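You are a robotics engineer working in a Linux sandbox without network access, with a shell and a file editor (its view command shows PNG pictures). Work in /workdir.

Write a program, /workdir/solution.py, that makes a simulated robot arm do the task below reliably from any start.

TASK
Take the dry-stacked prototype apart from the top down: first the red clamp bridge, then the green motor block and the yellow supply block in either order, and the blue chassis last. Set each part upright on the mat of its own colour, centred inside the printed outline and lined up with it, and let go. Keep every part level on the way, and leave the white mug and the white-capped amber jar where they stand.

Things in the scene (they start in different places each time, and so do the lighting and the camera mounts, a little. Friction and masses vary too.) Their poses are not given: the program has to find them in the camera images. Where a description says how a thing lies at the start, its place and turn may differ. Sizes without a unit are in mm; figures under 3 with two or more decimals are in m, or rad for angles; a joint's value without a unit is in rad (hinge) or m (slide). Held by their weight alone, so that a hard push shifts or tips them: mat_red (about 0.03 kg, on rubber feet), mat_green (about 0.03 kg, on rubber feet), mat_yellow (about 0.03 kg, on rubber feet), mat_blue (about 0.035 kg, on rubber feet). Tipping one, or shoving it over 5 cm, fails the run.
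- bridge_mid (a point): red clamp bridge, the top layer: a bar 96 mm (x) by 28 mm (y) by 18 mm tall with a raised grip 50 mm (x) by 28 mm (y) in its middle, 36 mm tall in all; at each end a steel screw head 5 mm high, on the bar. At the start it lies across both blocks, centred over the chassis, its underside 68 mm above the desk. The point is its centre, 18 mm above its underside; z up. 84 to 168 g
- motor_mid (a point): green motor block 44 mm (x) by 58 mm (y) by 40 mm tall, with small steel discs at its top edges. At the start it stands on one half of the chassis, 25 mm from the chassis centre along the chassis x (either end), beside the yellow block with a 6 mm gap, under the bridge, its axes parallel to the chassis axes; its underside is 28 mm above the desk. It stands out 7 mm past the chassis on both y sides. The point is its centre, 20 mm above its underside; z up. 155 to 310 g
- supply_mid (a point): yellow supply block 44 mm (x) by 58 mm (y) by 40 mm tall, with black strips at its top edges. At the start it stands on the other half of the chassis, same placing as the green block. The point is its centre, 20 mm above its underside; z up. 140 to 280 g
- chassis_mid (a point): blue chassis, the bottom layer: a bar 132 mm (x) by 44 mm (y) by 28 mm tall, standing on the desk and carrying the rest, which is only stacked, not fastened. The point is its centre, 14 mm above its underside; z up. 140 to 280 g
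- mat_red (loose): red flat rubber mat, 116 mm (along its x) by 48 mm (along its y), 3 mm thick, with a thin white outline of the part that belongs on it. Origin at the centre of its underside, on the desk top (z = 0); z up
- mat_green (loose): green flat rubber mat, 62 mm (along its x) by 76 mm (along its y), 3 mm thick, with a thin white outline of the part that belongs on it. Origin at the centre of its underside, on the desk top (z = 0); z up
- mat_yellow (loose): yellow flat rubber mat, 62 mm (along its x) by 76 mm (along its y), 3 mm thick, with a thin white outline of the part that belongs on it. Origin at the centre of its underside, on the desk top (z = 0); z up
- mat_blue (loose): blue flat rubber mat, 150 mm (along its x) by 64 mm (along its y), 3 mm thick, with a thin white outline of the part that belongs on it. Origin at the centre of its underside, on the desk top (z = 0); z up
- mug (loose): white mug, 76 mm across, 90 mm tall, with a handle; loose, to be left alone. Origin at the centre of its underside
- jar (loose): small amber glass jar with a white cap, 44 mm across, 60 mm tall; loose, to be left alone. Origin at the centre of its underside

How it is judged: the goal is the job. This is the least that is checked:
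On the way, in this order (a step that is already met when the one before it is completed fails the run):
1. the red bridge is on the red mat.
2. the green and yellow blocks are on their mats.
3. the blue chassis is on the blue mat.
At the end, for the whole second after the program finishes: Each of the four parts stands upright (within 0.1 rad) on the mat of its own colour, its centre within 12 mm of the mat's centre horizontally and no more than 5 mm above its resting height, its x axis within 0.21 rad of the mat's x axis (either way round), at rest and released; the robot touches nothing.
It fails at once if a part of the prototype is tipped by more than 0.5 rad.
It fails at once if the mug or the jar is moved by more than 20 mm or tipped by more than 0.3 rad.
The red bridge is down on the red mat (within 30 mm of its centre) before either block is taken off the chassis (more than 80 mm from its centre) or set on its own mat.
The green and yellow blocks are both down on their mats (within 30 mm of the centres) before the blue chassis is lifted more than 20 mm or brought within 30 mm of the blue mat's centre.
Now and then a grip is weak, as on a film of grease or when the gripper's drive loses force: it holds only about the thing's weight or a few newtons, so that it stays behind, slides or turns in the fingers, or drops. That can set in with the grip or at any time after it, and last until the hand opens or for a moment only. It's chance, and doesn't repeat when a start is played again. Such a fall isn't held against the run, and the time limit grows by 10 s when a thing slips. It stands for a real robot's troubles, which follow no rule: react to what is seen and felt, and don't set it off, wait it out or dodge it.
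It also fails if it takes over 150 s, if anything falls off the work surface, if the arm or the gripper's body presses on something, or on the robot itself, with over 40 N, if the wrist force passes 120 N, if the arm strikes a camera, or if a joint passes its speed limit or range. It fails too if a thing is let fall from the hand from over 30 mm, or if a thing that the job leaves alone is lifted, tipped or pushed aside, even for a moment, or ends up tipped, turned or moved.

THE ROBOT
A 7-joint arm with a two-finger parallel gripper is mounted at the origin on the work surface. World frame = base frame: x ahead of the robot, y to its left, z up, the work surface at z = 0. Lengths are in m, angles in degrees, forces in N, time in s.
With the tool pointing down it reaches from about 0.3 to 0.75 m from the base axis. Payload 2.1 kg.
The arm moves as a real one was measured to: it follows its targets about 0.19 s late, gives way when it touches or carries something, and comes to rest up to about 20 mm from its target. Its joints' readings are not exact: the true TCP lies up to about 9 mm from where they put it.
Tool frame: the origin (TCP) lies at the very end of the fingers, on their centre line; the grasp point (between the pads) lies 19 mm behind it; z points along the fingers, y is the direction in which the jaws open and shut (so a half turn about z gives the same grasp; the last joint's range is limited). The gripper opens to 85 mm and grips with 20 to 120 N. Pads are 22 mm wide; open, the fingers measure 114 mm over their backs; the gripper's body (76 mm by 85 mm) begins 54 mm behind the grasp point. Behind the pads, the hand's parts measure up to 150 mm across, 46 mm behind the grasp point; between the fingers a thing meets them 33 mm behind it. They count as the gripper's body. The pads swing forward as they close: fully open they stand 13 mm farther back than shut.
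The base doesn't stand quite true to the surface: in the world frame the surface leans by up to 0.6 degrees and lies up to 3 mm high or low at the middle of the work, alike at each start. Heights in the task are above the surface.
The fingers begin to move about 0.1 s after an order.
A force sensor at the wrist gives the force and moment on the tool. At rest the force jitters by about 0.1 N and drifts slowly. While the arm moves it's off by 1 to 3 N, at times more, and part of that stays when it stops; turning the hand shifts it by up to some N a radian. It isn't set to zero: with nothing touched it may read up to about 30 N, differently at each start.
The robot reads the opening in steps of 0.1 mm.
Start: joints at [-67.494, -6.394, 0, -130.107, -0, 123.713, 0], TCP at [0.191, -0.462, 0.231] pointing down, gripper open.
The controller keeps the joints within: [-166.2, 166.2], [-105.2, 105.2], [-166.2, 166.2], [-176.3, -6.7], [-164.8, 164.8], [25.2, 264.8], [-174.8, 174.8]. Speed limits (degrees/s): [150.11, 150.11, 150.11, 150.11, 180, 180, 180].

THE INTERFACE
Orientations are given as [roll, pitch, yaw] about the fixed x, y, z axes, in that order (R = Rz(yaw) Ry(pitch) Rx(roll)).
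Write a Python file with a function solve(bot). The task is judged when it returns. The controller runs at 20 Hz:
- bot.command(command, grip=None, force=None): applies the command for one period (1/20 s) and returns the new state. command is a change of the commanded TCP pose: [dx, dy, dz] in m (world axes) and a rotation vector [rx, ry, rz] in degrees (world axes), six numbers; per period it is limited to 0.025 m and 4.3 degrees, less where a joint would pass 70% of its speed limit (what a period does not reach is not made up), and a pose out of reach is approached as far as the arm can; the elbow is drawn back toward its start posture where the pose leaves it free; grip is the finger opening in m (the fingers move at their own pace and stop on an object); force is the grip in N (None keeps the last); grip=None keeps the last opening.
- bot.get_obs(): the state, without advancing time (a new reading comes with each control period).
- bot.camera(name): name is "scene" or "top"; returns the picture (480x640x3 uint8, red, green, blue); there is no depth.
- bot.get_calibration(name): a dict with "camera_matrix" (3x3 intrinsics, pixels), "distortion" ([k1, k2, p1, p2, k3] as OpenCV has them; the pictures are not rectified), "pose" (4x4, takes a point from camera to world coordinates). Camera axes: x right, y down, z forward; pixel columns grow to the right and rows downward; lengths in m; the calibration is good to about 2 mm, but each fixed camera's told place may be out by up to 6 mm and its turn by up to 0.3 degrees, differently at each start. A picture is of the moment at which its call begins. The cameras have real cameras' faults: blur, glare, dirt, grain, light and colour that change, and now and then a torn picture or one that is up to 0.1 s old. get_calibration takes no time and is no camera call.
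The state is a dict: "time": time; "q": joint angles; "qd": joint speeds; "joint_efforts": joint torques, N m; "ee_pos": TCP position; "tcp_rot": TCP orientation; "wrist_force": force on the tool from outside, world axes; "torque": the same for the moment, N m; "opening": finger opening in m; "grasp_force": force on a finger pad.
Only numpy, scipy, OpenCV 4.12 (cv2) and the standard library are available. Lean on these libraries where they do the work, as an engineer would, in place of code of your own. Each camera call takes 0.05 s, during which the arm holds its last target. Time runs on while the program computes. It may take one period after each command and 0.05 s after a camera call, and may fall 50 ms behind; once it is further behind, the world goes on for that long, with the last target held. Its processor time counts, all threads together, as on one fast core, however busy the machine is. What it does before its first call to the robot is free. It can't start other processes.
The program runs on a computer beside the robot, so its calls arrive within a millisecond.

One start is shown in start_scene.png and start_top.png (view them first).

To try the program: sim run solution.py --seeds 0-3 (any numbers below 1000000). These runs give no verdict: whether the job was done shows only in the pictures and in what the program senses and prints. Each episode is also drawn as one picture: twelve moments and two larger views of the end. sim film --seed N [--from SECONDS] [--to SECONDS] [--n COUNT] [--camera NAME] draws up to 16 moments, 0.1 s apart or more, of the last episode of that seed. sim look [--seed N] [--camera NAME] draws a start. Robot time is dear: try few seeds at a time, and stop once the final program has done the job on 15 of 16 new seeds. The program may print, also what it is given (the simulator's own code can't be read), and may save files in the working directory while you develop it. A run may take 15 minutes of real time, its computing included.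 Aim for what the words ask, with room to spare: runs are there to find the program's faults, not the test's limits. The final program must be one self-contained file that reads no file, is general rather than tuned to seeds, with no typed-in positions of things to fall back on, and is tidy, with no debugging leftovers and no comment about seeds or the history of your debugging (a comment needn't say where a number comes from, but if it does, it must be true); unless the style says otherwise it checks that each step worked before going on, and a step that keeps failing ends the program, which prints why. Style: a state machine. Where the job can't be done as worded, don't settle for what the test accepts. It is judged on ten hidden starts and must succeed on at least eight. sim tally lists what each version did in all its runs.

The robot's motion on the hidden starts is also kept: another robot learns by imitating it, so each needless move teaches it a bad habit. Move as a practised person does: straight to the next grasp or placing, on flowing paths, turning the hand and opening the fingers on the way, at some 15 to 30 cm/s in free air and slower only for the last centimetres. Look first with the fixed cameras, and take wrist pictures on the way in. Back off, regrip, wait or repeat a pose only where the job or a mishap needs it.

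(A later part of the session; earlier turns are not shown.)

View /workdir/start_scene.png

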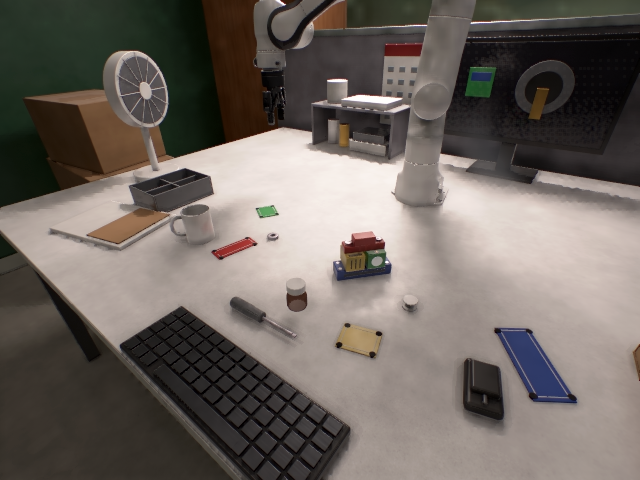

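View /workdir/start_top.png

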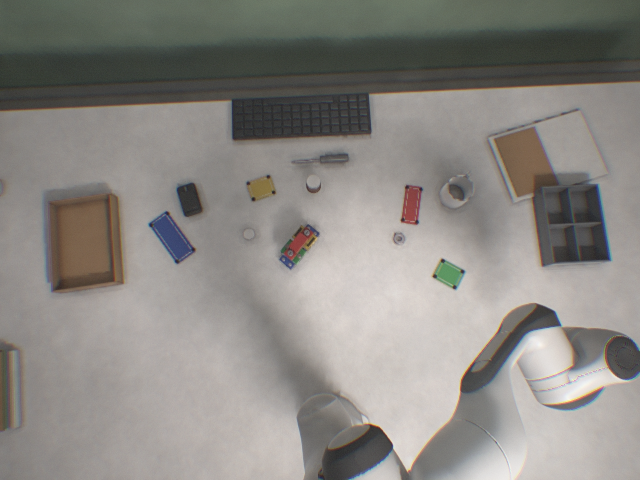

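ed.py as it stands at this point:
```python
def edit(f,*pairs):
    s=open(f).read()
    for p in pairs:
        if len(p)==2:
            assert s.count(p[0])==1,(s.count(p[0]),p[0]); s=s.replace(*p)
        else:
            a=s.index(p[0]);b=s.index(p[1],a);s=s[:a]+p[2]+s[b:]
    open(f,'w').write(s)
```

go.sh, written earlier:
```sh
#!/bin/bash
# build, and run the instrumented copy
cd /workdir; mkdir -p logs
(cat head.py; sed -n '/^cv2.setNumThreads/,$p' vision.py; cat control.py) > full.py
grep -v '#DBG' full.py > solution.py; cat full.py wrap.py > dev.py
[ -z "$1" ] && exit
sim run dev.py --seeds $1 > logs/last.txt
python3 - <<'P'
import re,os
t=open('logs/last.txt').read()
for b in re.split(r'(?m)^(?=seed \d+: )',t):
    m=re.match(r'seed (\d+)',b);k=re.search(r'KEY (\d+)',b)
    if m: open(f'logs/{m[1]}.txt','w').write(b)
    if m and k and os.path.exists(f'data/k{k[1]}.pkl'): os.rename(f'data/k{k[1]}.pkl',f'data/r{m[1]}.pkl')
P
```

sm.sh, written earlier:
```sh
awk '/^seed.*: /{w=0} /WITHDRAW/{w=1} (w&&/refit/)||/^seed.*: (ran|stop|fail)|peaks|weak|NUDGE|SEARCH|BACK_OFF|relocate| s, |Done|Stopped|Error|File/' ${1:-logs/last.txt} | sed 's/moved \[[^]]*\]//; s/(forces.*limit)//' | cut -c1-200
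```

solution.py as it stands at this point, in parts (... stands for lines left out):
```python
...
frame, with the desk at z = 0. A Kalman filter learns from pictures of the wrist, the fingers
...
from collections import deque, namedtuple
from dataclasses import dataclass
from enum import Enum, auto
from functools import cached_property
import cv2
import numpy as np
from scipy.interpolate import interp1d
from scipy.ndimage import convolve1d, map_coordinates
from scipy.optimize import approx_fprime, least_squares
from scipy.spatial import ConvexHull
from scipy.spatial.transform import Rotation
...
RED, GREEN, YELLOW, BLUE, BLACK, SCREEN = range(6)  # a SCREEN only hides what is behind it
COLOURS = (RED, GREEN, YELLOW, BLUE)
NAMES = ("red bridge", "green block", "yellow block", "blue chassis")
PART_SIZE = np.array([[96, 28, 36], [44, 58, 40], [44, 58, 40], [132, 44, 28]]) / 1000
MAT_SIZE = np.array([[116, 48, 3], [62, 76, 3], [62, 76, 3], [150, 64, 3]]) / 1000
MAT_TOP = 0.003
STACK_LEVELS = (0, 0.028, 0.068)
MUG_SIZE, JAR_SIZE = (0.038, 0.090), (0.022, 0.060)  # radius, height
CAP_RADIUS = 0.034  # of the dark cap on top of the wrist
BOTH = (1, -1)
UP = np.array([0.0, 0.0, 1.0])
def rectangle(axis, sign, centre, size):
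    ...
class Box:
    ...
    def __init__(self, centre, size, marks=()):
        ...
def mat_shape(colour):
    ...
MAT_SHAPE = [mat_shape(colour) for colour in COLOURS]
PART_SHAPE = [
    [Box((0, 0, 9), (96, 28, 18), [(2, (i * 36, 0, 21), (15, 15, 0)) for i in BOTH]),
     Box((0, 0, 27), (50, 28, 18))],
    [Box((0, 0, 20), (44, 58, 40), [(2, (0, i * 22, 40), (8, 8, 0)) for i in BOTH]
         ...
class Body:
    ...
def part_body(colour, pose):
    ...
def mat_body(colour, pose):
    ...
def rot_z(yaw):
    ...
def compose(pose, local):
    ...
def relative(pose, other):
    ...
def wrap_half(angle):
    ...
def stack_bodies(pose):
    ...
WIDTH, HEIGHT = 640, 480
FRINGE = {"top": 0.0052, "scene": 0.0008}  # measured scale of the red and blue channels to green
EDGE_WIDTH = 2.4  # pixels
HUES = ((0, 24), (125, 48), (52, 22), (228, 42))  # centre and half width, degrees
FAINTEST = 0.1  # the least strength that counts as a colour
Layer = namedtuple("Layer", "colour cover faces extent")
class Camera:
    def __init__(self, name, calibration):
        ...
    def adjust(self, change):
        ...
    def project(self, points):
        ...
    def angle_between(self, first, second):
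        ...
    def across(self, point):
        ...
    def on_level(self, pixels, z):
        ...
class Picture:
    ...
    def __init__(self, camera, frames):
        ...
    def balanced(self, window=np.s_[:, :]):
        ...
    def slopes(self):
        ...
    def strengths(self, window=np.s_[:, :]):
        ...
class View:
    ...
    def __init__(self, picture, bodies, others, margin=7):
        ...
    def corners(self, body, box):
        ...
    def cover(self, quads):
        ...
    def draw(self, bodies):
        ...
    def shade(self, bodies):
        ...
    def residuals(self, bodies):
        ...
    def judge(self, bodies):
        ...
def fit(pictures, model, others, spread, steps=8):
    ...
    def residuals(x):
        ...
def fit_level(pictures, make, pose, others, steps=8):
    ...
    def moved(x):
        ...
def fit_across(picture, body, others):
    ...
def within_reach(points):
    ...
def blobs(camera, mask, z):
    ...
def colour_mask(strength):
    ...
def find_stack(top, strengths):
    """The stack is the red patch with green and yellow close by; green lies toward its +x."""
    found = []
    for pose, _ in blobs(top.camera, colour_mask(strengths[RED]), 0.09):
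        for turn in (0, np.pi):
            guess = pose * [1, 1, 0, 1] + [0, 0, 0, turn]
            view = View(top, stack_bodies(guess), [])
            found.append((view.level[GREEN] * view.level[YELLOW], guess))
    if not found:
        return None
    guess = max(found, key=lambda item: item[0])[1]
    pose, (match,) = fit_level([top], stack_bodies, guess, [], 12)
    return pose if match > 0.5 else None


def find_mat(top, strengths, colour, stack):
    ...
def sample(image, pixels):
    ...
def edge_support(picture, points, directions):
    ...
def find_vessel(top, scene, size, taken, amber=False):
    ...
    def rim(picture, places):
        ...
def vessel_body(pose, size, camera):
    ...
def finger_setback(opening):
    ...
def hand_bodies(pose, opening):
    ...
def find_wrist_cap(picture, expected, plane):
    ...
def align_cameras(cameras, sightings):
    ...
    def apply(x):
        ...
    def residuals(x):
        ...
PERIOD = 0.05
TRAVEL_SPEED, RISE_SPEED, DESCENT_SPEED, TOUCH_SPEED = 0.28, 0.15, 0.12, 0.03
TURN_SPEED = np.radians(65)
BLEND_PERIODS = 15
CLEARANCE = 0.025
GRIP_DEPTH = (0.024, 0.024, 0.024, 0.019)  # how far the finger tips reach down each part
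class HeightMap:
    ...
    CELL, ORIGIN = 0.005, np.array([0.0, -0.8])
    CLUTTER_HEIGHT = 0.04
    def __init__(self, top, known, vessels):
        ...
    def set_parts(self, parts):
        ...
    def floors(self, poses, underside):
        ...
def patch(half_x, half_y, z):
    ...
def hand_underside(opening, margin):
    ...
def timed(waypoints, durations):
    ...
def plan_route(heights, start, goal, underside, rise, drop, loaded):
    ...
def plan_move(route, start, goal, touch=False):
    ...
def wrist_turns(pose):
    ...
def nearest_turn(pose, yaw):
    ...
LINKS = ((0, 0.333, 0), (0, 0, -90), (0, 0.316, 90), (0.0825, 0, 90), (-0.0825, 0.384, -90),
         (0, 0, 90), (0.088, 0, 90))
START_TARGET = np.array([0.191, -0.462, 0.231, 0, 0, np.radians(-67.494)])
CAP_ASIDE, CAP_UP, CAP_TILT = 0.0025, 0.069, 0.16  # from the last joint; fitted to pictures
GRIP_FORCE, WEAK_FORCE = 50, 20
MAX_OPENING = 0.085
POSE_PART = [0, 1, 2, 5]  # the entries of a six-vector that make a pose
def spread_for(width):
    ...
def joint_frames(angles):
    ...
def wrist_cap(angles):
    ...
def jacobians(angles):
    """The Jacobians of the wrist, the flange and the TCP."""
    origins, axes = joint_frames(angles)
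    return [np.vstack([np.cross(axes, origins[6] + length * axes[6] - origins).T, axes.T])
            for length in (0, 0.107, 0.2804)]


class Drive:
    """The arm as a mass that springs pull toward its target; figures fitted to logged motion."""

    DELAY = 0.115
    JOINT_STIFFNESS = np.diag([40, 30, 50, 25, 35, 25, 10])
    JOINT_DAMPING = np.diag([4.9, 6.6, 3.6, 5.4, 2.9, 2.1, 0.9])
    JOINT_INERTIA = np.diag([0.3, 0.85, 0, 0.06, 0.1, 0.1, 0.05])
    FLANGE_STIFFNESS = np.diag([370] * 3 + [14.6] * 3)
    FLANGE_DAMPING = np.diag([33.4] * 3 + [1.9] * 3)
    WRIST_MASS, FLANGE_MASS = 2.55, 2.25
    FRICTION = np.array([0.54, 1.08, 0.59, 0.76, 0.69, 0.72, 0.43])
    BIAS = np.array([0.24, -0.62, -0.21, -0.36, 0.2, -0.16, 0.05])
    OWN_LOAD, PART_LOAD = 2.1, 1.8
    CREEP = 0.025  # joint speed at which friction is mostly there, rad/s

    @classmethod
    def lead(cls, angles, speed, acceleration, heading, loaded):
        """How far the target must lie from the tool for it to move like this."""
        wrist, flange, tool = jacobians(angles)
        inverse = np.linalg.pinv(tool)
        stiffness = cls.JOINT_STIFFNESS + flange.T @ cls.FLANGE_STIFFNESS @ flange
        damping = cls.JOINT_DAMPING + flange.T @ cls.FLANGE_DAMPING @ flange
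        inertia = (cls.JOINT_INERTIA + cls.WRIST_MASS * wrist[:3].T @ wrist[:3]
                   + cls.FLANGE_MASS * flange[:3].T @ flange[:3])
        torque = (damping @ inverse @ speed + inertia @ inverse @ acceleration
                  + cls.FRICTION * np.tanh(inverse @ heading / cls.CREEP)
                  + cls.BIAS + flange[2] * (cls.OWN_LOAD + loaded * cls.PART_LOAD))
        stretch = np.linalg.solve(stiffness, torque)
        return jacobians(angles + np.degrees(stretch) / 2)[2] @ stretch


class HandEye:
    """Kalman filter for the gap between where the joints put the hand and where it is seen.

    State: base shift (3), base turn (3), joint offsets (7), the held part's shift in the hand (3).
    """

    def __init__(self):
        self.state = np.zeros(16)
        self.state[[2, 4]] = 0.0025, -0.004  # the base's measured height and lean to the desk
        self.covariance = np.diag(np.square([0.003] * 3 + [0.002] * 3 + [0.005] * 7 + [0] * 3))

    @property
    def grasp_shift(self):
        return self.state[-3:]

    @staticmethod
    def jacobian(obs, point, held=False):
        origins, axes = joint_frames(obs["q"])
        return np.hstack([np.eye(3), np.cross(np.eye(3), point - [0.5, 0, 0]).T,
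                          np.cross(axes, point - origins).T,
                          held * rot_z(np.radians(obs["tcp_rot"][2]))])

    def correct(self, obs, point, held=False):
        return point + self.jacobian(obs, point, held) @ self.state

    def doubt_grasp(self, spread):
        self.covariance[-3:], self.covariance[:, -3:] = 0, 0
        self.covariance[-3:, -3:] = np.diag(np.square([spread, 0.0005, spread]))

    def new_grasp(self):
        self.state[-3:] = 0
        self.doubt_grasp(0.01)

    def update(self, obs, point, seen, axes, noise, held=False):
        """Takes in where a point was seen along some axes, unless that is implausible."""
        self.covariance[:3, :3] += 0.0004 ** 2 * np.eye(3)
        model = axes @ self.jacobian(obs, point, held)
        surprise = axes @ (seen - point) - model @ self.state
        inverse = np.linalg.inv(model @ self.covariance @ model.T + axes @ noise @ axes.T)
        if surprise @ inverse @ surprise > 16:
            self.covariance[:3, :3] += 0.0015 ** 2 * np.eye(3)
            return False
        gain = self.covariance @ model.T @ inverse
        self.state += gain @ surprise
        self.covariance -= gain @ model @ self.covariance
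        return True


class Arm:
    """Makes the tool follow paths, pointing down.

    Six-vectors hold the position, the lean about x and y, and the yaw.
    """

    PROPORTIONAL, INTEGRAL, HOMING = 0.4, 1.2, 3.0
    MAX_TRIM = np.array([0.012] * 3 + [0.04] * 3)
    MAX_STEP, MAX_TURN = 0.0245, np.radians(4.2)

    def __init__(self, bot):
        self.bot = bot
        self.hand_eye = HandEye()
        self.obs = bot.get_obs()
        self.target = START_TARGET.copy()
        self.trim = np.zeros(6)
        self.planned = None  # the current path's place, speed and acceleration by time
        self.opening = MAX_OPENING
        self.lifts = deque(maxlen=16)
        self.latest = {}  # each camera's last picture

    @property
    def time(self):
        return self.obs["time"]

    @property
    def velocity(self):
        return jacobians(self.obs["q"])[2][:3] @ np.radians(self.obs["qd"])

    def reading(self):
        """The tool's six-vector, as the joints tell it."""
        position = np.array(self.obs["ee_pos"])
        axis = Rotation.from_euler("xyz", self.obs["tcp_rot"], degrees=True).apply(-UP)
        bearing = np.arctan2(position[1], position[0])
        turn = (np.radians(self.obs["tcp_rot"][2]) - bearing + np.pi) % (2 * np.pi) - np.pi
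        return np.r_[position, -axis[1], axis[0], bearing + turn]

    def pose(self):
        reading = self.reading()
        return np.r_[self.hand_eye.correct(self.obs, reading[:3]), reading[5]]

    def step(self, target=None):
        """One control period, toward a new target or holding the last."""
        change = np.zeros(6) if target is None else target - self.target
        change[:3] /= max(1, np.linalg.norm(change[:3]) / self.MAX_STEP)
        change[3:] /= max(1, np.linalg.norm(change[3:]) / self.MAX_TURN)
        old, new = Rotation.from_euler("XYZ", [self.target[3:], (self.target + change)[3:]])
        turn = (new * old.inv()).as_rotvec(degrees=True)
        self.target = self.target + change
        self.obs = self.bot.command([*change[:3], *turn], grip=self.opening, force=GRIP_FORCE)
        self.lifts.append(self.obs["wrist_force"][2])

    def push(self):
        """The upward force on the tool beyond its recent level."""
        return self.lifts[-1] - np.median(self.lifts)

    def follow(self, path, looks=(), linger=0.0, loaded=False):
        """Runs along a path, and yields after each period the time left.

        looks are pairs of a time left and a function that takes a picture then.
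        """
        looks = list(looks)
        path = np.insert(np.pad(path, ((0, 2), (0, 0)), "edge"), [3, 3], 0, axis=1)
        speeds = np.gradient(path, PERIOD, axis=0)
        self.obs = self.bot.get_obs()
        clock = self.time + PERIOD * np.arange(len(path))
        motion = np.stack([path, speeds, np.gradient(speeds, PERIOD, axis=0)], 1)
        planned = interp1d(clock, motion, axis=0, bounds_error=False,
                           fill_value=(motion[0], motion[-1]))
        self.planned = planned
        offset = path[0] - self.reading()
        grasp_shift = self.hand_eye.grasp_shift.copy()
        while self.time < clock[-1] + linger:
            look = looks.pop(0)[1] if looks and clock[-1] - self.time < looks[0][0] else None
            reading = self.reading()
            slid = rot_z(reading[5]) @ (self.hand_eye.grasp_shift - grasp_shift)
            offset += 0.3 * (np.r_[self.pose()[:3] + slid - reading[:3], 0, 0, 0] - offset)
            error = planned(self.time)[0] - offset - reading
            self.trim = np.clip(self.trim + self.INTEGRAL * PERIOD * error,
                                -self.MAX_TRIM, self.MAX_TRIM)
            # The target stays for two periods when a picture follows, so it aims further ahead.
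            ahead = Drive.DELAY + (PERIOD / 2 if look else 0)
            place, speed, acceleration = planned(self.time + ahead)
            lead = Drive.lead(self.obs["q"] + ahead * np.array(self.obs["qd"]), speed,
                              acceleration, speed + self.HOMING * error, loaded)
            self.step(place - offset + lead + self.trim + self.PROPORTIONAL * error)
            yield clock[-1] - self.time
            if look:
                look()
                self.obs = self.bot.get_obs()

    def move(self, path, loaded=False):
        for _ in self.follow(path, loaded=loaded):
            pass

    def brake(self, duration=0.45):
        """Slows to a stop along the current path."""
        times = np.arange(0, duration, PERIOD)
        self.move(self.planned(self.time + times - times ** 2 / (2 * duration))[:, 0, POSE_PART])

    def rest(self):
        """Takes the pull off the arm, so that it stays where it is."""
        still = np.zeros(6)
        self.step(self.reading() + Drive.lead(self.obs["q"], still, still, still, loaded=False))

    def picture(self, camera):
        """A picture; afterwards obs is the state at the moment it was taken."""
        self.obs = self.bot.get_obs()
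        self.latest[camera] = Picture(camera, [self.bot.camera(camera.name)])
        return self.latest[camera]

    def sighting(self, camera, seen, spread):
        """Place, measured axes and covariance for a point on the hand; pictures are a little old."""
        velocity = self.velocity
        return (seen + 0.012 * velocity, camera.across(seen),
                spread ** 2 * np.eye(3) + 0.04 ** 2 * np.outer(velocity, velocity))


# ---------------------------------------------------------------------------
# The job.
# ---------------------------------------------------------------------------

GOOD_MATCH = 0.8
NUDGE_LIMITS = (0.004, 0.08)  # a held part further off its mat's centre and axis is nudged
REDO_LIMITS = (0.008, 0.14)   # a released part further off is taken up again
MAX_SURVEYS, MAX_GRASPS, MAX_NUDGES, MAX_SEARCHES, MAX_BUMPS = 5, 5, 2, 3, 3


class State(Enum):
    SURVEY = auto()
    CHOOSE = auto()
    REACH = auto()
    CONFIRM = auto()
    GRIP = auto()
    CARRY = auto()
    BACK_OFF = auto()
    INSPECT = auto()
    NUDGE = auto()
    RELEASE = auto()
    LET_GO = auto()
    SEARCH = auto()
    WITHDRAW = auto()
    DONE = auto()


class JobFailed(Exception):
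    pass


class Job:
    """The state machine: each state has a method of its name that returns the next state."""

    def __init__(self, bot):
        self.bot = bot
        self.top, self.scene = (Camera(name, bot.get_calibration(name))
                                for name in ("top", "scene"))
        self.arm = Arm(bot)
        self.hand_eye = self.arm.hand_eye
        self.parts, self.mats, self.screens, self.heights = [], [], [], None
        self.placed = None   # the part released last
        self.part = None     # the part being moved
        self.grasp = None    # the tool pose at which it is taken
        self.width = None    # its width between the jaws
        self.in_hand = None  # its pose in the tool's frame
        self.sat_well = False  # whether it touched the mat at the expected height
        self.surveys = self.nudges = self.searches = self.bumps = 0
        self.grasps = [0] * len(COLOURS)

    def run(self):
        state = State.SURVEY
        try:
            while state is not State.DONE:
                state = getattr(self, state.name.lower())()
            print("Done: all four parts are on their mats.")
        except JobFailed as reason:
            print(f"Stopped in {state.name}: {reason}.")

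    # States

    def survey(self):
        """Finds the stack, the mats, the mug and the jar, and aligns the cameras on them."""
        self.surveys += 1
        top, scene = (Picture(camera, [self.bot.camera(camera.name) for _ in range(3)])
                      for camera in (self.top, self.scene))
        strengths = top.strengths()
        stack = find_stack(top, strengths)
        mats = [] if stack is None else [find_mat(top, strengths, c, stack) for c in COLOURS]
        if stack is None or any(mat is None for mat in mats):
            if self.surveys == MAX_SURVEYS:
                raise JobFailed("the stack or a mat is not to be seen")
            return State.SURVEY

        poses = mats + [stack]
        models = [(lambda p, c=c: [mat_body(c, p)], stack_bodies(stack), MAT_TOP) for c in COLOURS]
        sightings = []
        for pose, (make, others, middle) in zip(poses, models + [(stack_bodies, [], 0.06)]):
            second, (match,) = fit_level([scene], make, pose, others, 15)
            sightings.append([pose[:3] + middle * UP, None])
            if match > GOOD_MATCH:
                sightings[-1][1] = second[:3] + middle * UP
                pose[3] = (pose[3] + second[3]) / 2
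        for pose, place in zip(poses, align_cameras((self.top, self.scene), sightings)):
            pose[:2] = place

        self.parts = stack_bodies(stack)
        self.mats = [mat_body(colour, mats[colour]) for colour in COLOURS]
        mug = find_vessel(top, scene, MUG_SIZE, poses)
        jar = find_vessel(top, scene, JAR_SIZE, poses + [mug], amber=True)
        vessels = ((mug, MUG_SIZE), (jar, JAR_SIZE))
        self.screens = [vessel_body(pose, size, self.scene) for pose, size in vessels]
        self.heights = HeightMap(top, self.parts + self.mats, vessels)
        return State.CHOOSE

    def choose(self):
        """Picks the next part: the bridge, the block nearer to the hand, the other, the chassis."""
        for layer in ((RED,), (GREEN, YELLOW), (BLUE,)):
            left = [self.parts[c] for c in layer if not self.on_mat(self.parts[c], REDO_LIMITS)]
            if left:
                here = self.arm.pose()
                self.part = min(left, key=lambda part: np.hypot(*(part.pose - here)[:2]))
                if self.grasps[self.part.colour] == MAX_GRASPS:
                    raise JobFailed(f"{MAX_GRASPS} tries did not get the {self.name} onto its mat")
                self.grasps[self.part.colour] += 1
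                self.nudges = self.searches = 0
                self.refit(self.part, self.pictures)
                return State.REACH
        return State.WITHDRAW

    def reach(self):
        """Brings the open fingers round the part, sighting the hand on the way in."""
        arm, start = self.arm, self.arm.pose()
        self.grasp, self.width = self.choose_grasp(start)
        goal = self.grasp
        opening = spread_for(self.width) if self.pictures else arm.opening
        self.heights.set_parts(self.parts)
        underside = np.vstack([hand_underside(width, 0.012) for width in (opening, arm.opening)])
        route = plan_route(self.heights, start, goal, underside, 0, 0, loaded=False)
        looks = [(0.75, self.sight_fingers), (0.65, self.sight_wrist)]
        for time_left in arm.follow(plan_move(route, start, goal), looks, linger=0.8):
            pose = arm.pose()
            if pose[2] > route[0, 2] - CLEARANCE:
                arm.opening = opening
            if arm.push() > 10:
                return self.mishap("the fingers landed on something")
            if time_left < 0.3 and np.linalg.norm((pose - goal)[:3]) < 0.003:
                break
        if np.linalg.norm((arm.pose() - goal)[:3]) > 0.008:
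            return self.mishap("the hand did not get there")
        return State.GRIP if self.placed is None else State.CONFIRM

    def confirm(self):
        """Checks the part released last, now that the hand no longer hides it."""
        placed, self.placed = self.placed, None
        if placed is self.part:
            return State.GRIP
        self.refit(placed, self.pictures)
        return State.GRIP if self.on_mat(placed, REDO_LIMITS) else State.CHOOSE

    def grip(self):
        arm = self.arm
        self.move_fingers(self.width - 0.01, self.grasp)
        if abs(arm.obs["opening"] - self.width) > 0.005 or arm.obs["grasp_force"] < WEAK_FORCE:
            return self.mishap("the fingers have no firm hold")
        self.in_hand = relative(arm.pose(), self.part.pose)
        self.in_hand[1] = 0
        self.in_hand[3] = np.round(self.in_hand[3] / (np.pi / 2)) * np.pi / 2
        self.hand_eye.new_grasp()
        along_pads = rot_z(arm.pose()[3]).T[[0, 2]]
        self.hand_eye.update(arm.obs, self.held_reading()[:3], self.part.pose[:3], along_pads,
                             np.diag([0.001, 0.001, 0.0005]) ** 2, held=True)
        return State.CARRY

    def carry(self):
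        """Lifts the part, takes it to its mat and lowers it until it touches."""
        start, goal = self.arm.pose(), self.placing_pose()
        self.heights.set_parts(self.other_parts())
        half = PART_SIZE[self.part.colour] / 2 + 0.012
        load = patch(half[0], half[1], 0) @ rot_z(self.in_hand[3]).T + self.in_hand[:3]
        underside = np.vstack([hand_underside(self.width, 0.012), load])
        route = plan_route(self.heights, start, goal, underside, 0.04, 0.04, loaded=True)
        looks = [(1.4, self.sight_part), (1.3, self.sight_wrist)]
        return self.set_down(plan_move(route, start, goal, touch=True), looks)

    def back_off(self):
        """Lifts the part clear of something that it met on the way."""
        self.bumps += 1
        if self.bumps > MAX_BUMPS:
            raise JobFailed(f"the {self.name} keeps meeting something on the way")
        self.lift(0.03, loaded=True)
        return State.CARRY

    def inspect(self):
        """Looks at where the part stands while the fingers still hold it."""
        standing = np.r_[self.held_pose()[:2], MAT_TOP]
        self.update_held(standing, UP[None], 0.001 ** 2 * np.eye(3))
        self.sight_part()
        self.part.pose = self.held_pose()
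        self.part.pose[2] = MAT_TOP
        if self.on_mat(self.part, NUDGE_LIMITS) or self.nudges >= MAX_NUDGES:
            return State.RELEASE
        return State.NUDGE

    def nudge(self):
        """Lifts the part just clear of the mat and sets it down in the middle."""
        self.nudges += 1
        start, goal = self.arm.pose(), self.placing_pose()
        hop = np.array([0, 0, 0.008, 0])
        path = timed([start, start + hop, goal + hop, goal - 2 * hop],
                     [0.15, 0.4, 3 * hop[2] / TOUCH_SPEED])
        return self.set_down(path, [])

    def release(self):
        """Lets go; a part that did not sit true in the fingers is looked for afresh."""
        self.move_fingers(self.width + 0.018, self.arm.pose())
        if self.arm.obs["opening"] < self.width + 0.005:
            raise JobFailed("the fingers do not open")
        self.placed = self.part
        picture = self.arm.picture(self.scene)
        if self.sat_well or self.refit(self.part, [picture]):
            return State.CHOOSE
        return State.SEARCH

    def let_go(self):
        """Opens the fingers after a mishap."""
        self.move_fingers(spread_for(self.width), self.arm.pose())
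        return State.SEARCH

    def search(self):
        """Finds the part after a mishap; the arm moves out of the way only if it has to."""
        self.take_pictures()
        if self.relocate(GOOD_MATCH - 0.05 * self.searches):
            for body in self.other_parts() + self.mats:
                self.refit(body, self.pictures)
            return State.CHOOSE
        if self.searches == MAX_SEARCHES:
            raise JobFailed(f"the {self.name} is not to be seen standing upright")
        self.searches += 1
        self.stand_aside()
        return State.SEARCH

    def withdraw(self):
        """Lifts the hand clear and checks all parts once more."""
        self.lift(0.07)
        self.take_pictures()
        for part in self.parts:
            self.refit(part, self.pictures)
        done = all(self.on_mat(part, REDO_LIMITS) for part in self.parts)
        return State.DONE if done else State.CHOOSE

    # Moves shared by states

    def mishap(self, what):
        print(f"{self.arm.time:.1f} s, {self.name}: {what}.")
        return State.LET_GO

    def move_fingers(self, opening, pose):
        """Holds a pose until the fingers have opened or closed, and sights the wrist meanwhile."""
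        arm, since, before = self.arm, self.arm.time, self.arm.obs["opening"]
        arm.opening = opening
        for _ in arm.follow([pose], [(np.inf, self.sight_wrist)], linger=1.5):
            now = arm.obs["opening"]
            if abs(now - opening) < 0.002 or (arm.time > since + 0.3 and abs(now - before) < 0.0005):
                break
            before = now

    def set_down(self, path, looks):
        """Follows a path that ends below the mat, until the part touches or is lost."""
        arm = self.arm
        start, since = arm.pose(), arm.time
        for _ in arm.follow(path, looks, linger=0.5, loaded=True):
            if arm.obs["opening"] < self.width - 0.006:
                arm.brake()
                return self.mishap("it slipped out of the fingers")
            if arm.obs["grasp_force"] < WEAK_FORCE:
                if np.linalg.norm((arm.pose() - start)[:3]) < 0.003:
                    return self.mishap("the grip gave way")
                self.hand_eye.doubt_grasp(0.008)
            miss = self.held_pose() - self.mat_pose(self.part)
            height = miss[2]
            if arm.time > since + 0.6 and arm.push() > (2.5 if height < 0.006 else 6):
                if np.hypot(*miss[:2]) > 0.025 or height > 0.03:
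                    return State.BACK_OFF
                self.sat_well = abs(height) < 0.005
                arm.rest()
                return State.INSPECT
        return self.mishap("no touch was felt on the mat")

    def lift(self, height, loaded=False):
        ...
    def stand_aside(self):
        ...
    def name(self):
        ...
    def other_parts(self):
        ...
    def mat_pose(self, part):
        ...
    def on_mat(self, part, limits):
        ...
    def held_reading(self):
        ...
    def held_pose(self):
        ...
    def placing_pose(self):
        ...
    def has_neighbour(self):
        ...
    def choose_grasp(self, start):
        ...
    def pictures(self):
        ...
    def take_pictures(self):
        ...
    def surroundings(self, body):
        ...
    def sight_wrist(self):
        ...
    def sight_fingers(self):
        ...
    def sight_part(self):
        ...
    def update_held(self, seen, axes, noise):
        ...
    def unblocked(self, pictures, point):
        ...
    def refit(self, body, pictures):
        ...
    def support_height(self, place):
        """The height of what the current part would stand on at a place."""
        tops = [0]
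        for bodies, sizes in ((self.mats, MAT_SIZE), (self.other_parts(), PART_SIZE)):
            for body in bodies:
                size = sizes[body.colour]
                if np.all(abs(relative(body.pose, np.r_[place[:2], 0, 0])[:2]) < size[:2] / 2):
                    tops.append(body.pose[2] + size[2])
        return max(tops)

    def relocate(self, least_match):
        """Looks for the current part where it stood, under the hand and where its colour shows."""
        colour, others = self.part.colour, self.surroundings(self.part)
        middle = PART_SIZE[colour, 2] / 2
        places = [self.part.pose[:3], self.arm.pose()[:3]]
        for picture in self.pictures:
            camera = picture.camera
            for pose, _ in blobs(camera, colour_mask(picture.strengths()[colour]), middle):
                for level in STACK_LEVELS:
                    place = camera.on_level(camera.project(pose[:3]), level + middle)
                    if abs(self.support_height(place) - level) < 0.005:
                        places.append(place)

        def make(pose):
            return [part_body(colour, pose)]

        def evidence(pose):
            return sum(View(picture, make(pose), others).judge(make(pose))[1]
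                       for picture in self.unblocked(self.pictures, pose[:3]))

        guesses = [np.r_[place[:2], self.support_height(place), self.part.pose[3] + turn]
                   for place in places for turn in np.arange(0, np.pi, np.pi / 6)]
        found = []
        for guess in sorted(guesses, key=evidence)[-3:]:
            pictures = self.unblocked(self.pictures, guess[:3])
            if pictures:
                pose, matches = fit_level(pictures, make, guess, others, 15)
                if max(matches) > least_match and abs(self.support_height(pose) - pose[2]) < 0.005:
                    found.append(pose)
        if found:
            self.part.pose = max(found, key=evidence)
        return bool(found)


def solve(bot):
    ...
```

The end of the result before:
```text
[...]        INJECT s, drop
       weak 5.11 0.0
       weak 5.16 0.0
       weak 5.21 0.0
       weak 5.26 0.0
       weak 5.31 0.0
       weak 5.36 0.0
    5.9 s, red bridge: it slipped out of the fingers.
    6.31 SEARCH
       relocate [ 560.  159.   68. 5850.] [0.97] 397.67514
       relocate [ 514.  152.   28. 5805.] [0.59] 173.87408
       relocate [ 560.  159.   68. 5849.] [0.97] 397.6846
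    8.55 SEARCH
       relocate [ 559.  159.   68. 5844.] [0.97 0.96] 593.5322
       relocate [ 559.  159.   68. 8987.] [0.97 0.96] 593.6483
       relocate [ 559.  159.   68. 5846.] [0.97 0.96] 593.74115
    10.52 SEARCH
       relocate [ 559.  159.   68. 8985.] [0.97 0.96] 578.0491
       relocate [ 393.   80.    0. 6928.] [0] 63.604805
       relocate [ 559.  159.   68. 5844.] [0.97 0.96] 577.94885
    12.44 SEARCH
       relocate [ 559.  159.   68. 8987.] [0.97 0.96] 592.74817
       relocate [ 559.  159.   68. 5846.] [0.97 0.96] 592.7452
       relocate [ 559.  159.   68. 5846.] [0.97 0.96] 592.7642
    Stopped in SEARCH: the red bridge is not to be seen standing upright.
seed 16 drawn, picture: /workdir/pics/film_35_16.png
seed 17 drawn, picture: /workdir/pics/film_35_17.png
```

```bash
cd /workdir; sed -n 25,75p logs/16.txt | cut -c1-150; python3 - <<'E'
from ed import edit
edit('control.py',
("                if np.all(abs(relative(body.pose, np.r_[place[:2], 0, 0])[:2]) < size[:2] / 2):","                offset = relative(body.pose, np.r_[place[:2], 0, 0])[:2]\n                if np.all(abs(offset) < size[:2] / 2 + 0.006):"),
("            return sum(View(picture","        found = []",'''            verdicts = [View(picture, make(pose), others).judge(make(pose))
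                        for picture in self.unblocked(self.pictures, pose[:3])]
            return sum((match + 0.1) * explained for match, explained in verdicts)

        guesses = []
        for place in places:
            poses = [np.r_[place[:2], self.support_height(place), self.part.pose[3] + turn]
                     for turn in np.arange(0, np.pi, np.pi / 6)]
            guesses += sorted(poses, key=evidence)[-2:]
'''),
("key=evidence)[-3:]","key=evidence)[-5:]"),
("50, 20\n","50, 30\n"),
("    CARRY = auto()","    REGRIP = auto()\n    CARRY = auto()"),
(''' > 0.005 or arm.obs["grasp_force"] < WEAK_FORCE:
            return self.mishap("the fingers have no firm hold")''',''' > 0.005:
            return self.mishap("the fingers did not close on it")
        if arm.obs["grasp_force"] < WEAK_FORCE:
            return self.mishap("the grip is weak", State.REGRIP)'''),
("    def grip(self):\n",'    def grip(self):\n        """Closes the fingers, checks the hold and notes how the part sits in the hand."""\n'),
("    def carry",'''    def regrip(self):
        """Opens a weak grip on a part that has not yet left its place."""
        self.count_grasp()
        self.move_fingers(self.width + 0.018, self.grasp)
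        return State.GRIP

    def carry'''),
("                if self.grasps[self.part.colour] ==","                self.nudges = self.s","                self.count_grasp()\n"),
("    def mishap","    def move_fingers",'''    def count_grasp(self):
        if self.grasps[self.part.colour] == MAX_GRASPS:
            raise JobFailed(f"{MAX_GRASPS} tries did not get the {self.name} onto its mat")
        self.grasps[self.part.colour] += 1

    def mishap(self, what, remedy=State.LET_GO):
        print(f"{self.arm.time:.1f} s, {self.name}: {what}.")
        return remedy

'''),
('self.mishap("the grip gave way")','self.mishap("the grip gave way", State.REGRIP)'),
("# Moves shared by states","# Steps shared by states"),
("        start, since = arm.pose(), arm.time\n","        since = arm.time\n"),
("(arm.pose() - start)[:3]) < 0.003","(arm.pose() - self.grasp)[:3]) < 0.004"),
("np.diag([0.001, 0.001, 0.0005])","np.diag([0.0015, 0.0015, 0.0005])"),
)
E
./go.sh 17-19 '0:0.45,1:1.5,2:0.5,3:0.8'; sh sm.sh | grep -v weak; grep picture logs/last.txt
```

```text
       weak 5.94 0.0
    6.5 s, red bridge: it slipped out of the fingers.
    6.49 LET_GO
       cap [33.86  0.98]
       6.54 kf sight_wrist [-0.4 -0.3] 0.1
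    6.89 SEARCH
       relocate [ 679.   53.    0. 4903.] [0.66 0.  ] 187.85934
       relocate [ 679.   52.    0. 4371.] [0.68 0.  ] 191.61983
       relocate [ 415.  367.   68. 2847.] [0.93] 323.3612
       refit 1 [0.84] moved [-0.9 -1.5  0.   2.6] vs mat [   7.8 -358. ] -0.785
       refit 2 [0.88] moved [ -3.3  -2.1   0.  -41.2] vs mat [ 141.1 -149.6] -0.601
       refit 3 [0.89] moved [ -0.7   0.4   0.  -15.7] vs mat [163.1 499.6] -0.982
       refit 0 [0.98 0.94] moved [  1.1  -0.4   0.  -26. ] vs mat [-1.2  0.2] -0.026
       refit 1 [0.98 0.95] moved [ 0.1  0.2  0.  -7.4] vs mat [-0.2 -0.1] -0.007
       refit 2 [0.98 0.98] moved [0.  0.  0.  2.4] vs mat [-0. -0.] 0.002
       refit 3 [0.98 0.98] moved [ 0.1  0.1  0.  -0.7] vs mat [0.2 0. ] -0.001
    7.33 CHOOSE
       refit 0 [0.93] moved [ 0.1 -0.   0.   0.2] vs mat [ 198.9 -817.3] -0.084
    7.33 REACH
       fingers 0.7
       8.18 kf sight_fingers [-0.1  0.4] 0.0
       cap [33.81  1.  ]
       8.28 kf sight_wrist [0.3 0.2] 0.0
       reach err [ 0.9  0.1  0.8 -0.8] 0.25 red bridge 0.028
    8.58 GRIP
       cap [33.85  0.98]
       8.63 kf sight_wrist [ 0. -0.] 0.0
       grip 0.02726 49.7051939740777 [-7.0000e-01 -4.0000e-01 -1.2400e+01  3.1406e+03]
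       8.98 kf grip [-0.1  0. ] 0.0
    8.98 CARRY
       part 0.79
       cap [33.05  0.85]
       12.83 kf sight_wrist [-2.8 -0.3] 1.2
       touch 1.0 [  4. -13.   5.] [-0.3 -0.  -0.  -0.   0.   7.9] [-0.9 -3.   0.7 -3.3  2.   2.9] est [-0.5 -3.1]
    13.23 INSPECT
       13.23 kf update_held [-1.4] 0.5
       part 0.86
       13.23 kf update_held [-2.6  1.4] 1.5
       stands [-2.7 -2.6]
    13.28 RELEASE
       cap [33.19  0.9 ]
       13.33 kf sight_wrist [-0.3  0.5] 0.2
    13.58 CHOOSE
       refit 2 [0.94 0.96] moved [ 2.4  0.3  0.  -3.3] vs mat [ 138.3 -149.5] -0.607
    13.58 REACH
       fingers 0.5
       cap [33.56  0.98]
       17.53 kf sight_wrist [-0.1 -0.4] 0.1
       reach err [ 0.5 -0.7  0.4  1.7] 0.25 yellow block 0.058
    17.83 CONFIRM
       refit 0 [0.98 0.9 ] moved [ 1.7  1.4  0.  -1.6] vs mat [-4.1 -4.4] -0.003
seed 17: ran (17.46 s, 2.21 s of it while the program computed)
  peaks : {'wrist_N': 3.53, 'joint_speed': 0.33}
       INJECT s, drop
    6.1 s, red bridge: it slipped out of the fingers.
    6.49 SEARCH
       relocate [ 457.   17.    0. 6038.] [0] 11.07178
       relocate [ 695.  -13.    0. 5733.] [0.66 0.  ] 114.68206
       relocate [ 689.  -19.    0. 8463.] [0.53 0.  ] 87.49206
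       relocate [ 504.    8.    0. 6210.] [0.76] 195.71852
       relocate [5.050e+02 5.000e+00 0.000e+00 6.417e+03] [0.82] 216.03891
    8.6 s, red bridge: the fingers did not close on it.
    8.87 SEARCH
       relocate [5.150e+02 9.000e+00 0.000e+00 9.569e+03] [0.88] 168.85329
       relocate [5.150e+02 9.000e+00 0.000e+00 9.575e+03] [0.88] 169.27484
       relocate [ 515.    9.    0. 6454.] [0.88] 168.98334
       relocate [ 515.    9.    0. 6454.] [0.88] 168.98508
       relocate [ 515.    9.    0. 6455.] [0.88] 168.89636
    10.8 s, red bridge: the fingers did not close on it.
    11.10 SEARCH
       relocate [ 515.   11.    0. 9624.] [0.89] 141.556
       relocate [ 515.   11.    0. 9624.] [0.89] 141.55032
       relocate [ 515.   11.    0. 9623.] [0.89] 141.97246
       relocate [5.1500e+02 1.1000e+01 0.0000e+00 1.2742e+04] [0.89] 142.12161
       relocate [5.1500e+02 1.1000e+01 0.0000e+00 1.2749e+04] [0.89] 142.21065
    13.1 s, red bridge: the fingers did not close on it.
    13.38 SEARCH
       relocate [5.1500e+02 1.3000e+01 0.0000e+00 1.5881e+04] [0.88] 149.94615
       relocate [5.1500e+02 1.3000e+01 0.0000e+00 1.5881e+04] [0.88] 149.94803
       relocate [  515.    13.     0. 12756.] [0.88] 149.63397
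       relocate [  515.    13.     0. 12759.] [0.88] 149.57047
       relocate [  515.    13.     0. 12767.] [0.88] 149.4633
    15.4 s, red bridge: the fingers did not close on it.
    15.62 SEARCH
       relocate [5.1500e+02 1.4000e+01 0.0000e+00 1.9055e+04] [0.89] 141.54633
       relocate [5.1500e+02 1.4000e+01 0.0000e+00 1.9056e+04] [0.89] 141.55373
       relocate [5.1500e+02 1.4000e+01 0.0000e+00 1.5927e+04] [0.89] 141.65291
       relocate [5.1500e+02 1.4000e+01 0.0000e+00 1.5928e+04] [0.89] 141.65515
       relocate [5.1500e+02 1.4000e+01 0.0000e+00 1.5928e+04] [0.89] 141.68091
    Stopped in CHOOSE: 5 tries did not get the red bridge onto its mat.
seed 18: ran (43.31 s, 2.46 s of it while the program computed)
  peaks : {'wrist_N': 12.2, 'joint_speed': 0.37}
       INJECT s, drop
    5.4 s, red bridge: it slipped out of the fingers.
    5.83 SEARCH
       relocate [6.620e+02 1.930e+02 3.000e+00 5.857e+03] [0 0] 0.0
       relocate [ 663.  -52.    0. 5206.] [0.61] 244.28821
       relocate [ 661.  -52.    0. 5318.] [0.59] 250.27162
       relocate [ 660.  -48.    0. 5065.] [0.71] 198.10461
       relocate [ 660.  -57.    0. 5345.] [0.75] 274.89664
    8.73 SEARCH
       relocate [6.400e+02 1.000e+00 0.000e+00 3.345e+03] [0.35 0.  ] 66.68725
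       relocate [ 668.  -57.    0. 5811.] [0.61 0.69] 329.2376
       relocate [ 665.  -57.    0. 5667.] [0.61 0.44] 274.91016
       relocate [ 668.  -57.    0. 5897.] [0.63 0.77] 356.0741
       relocate [ 673.  -58.    0. 5921.] [0.62 0.83] 370.44794
       INJECT s, drop
    19.5 s, yellow block: it slipped out of the fingers.
    19.86 SEARCH
       relocate [ 686.  -72.    0. 4513.] [0.7] 253.73055
       relocate [ 448.  587.    0. 3773.] [0.43 0.  ] 128.9809
       relocate [ 683.  -70.    0. 4052.] [0.72] 255.80995
       relocate [ 679.  -76.    0. 4003.] [0.77] 282.6633
       relocate [ 682.  -77.    0. 5903.] [0.88] 353.15393
       INJECT s, drop
       INJECT s, drop
    35.7 s, blue chassis: it slipped out of the fingers.
    36.07 SEARCH
       relocate [ 555. -298.    0. 6091.] [0.84] 157.79692
       relocate [ 534. -303.    0. 3123.] [0.91] 188.44305
       relocate [ 521. -315.    0. 6131.] [0.74] 108.771416
       relocate [ 638.  326.    0. 5429.] [0.48 0.  ] 222.2969
       relocate [ 639.  326.    0. 5951.] [0.53 0.  ] 242.95184
       refit 0 [0.68 0.  ]  vs mat [-0.7 -2.2] 0.028
       refit 0 [0.67]  vs mat [-0.6 -2. ] 0.026
       refit 1 [0.96 0.96]  vs mat [ 1.2 -0.8] -0.006
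       refit 2 [0.89 0.  ]  vs mat [-1.5 -0.4] -0.012
       refit 2 [0.89]  vs mat [-0.9 -0.4] -0.018
       refit 3 [0.95]  vs mat [-1.3 -1.7] -0.02
    Done: all four parts are on their mats.
seed 19: ran (47.7 s, 2.05 s of it while the program computed)
  peaks : {'wrist_N': 8.89, 'joint_speed': 0.42}
       INJECT s, drop
    6.6 s, red bridge: it slipped out of the fingers.
    7.02 SEARCH
       relocate [ 357.  257.    0. 3879.] [0.13] 5.252336
       relocate [ 362.  304.    0. 5974.] [0.83] 216.11436
       relocate [ 617.   53.    0. 4859.] [0.67 0.  ] 118.74272
       relocate [ 615.   49.    0. 5341.] [0.62 0.  ] 107.027054
       relocate [ 362.  304.    0. 6013.] [0.84] 217.65276
       INJECT s, drop
    18.4 s, green block: it slipped out of the fingers.
    18.76 SEARCH
       relocate [ 5.020e+02 -2.230e+02  3.000e+00  6.909e+03] [0 0] 0.0
       relocate [ 4.800e+02 -2.460e+02  3.000e+00  6.088e+03] [0 0] 0.0
       relocate [ 4.850e+02 -2.380e+02  3.000e+00  6.635e+03] [0 0] 0.0
       relocate [ 419.  110.    0. 6683.] [0.97] 257.24857
       relocate [ 419.  110.    0. 3549.] [0.97] 257.2178
       INJECT s, drop
    29.3 s, yellow block: it slipped out of the fingers.
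    29.69 SEARCH
       relocate [6.080e+02 2.690e+02 3.000e+00 6.444e+03] [0] 0.0
       relocate [ 479.  590.    0. 5289.] [0.49 0.  ] 295.9125
       relocate [ 481.  589.    0. 3762.] [0.57 0.  ] 314.32
       relocate [ 425.  347.    0. 5605.] [0.97] 502.78586
       relocate [ 425.  347.    0. 5613.] [0.97] 502.74643
       INJECT s, drop
    38.6 s, blue chassis: it slipped out of the fingers.
    39.05 SEARCH
       relocate [ 6.800e+02 -2.350e+02  3.000e+00  6.416e+03] [0 0] 0.0
       relocate [ 375.  251.    0. 6833.] [0.94] 393.05283
       relocate [ 371.  253.    0. 3836.] [0.83] 320.74695
       relocate [ 374.  250.    0. 3719.] [0.96] 403.4014
       relocate [ 373.  250.    0. 3720.] [0.96] 403.30896
       refit 0 [0.65 0.  ]  vs mat [-5.7 -3. ] 0.017
       refit 0 [0.64]  vs mat [-5.1 -1.4] -0.036
       refit 1 [0.96]  vs mat [-1.2 -1.5] -0.035
       refit 2 [0.98 0.96]  vs mat [ 1.4 -1.1] -0.015
       refit 3 [0.96]  vs mat [1.1 3.6] 0.022
    Done: all four parts are on their mats.
seed 17 drawn, picture: /workdir/pics/film_38_17.png
seed 18 drawn, picture: /workdir/pics/film_38_18.png
seed 19 drawn, picture: /workdir/pics/film_38_19.png
```

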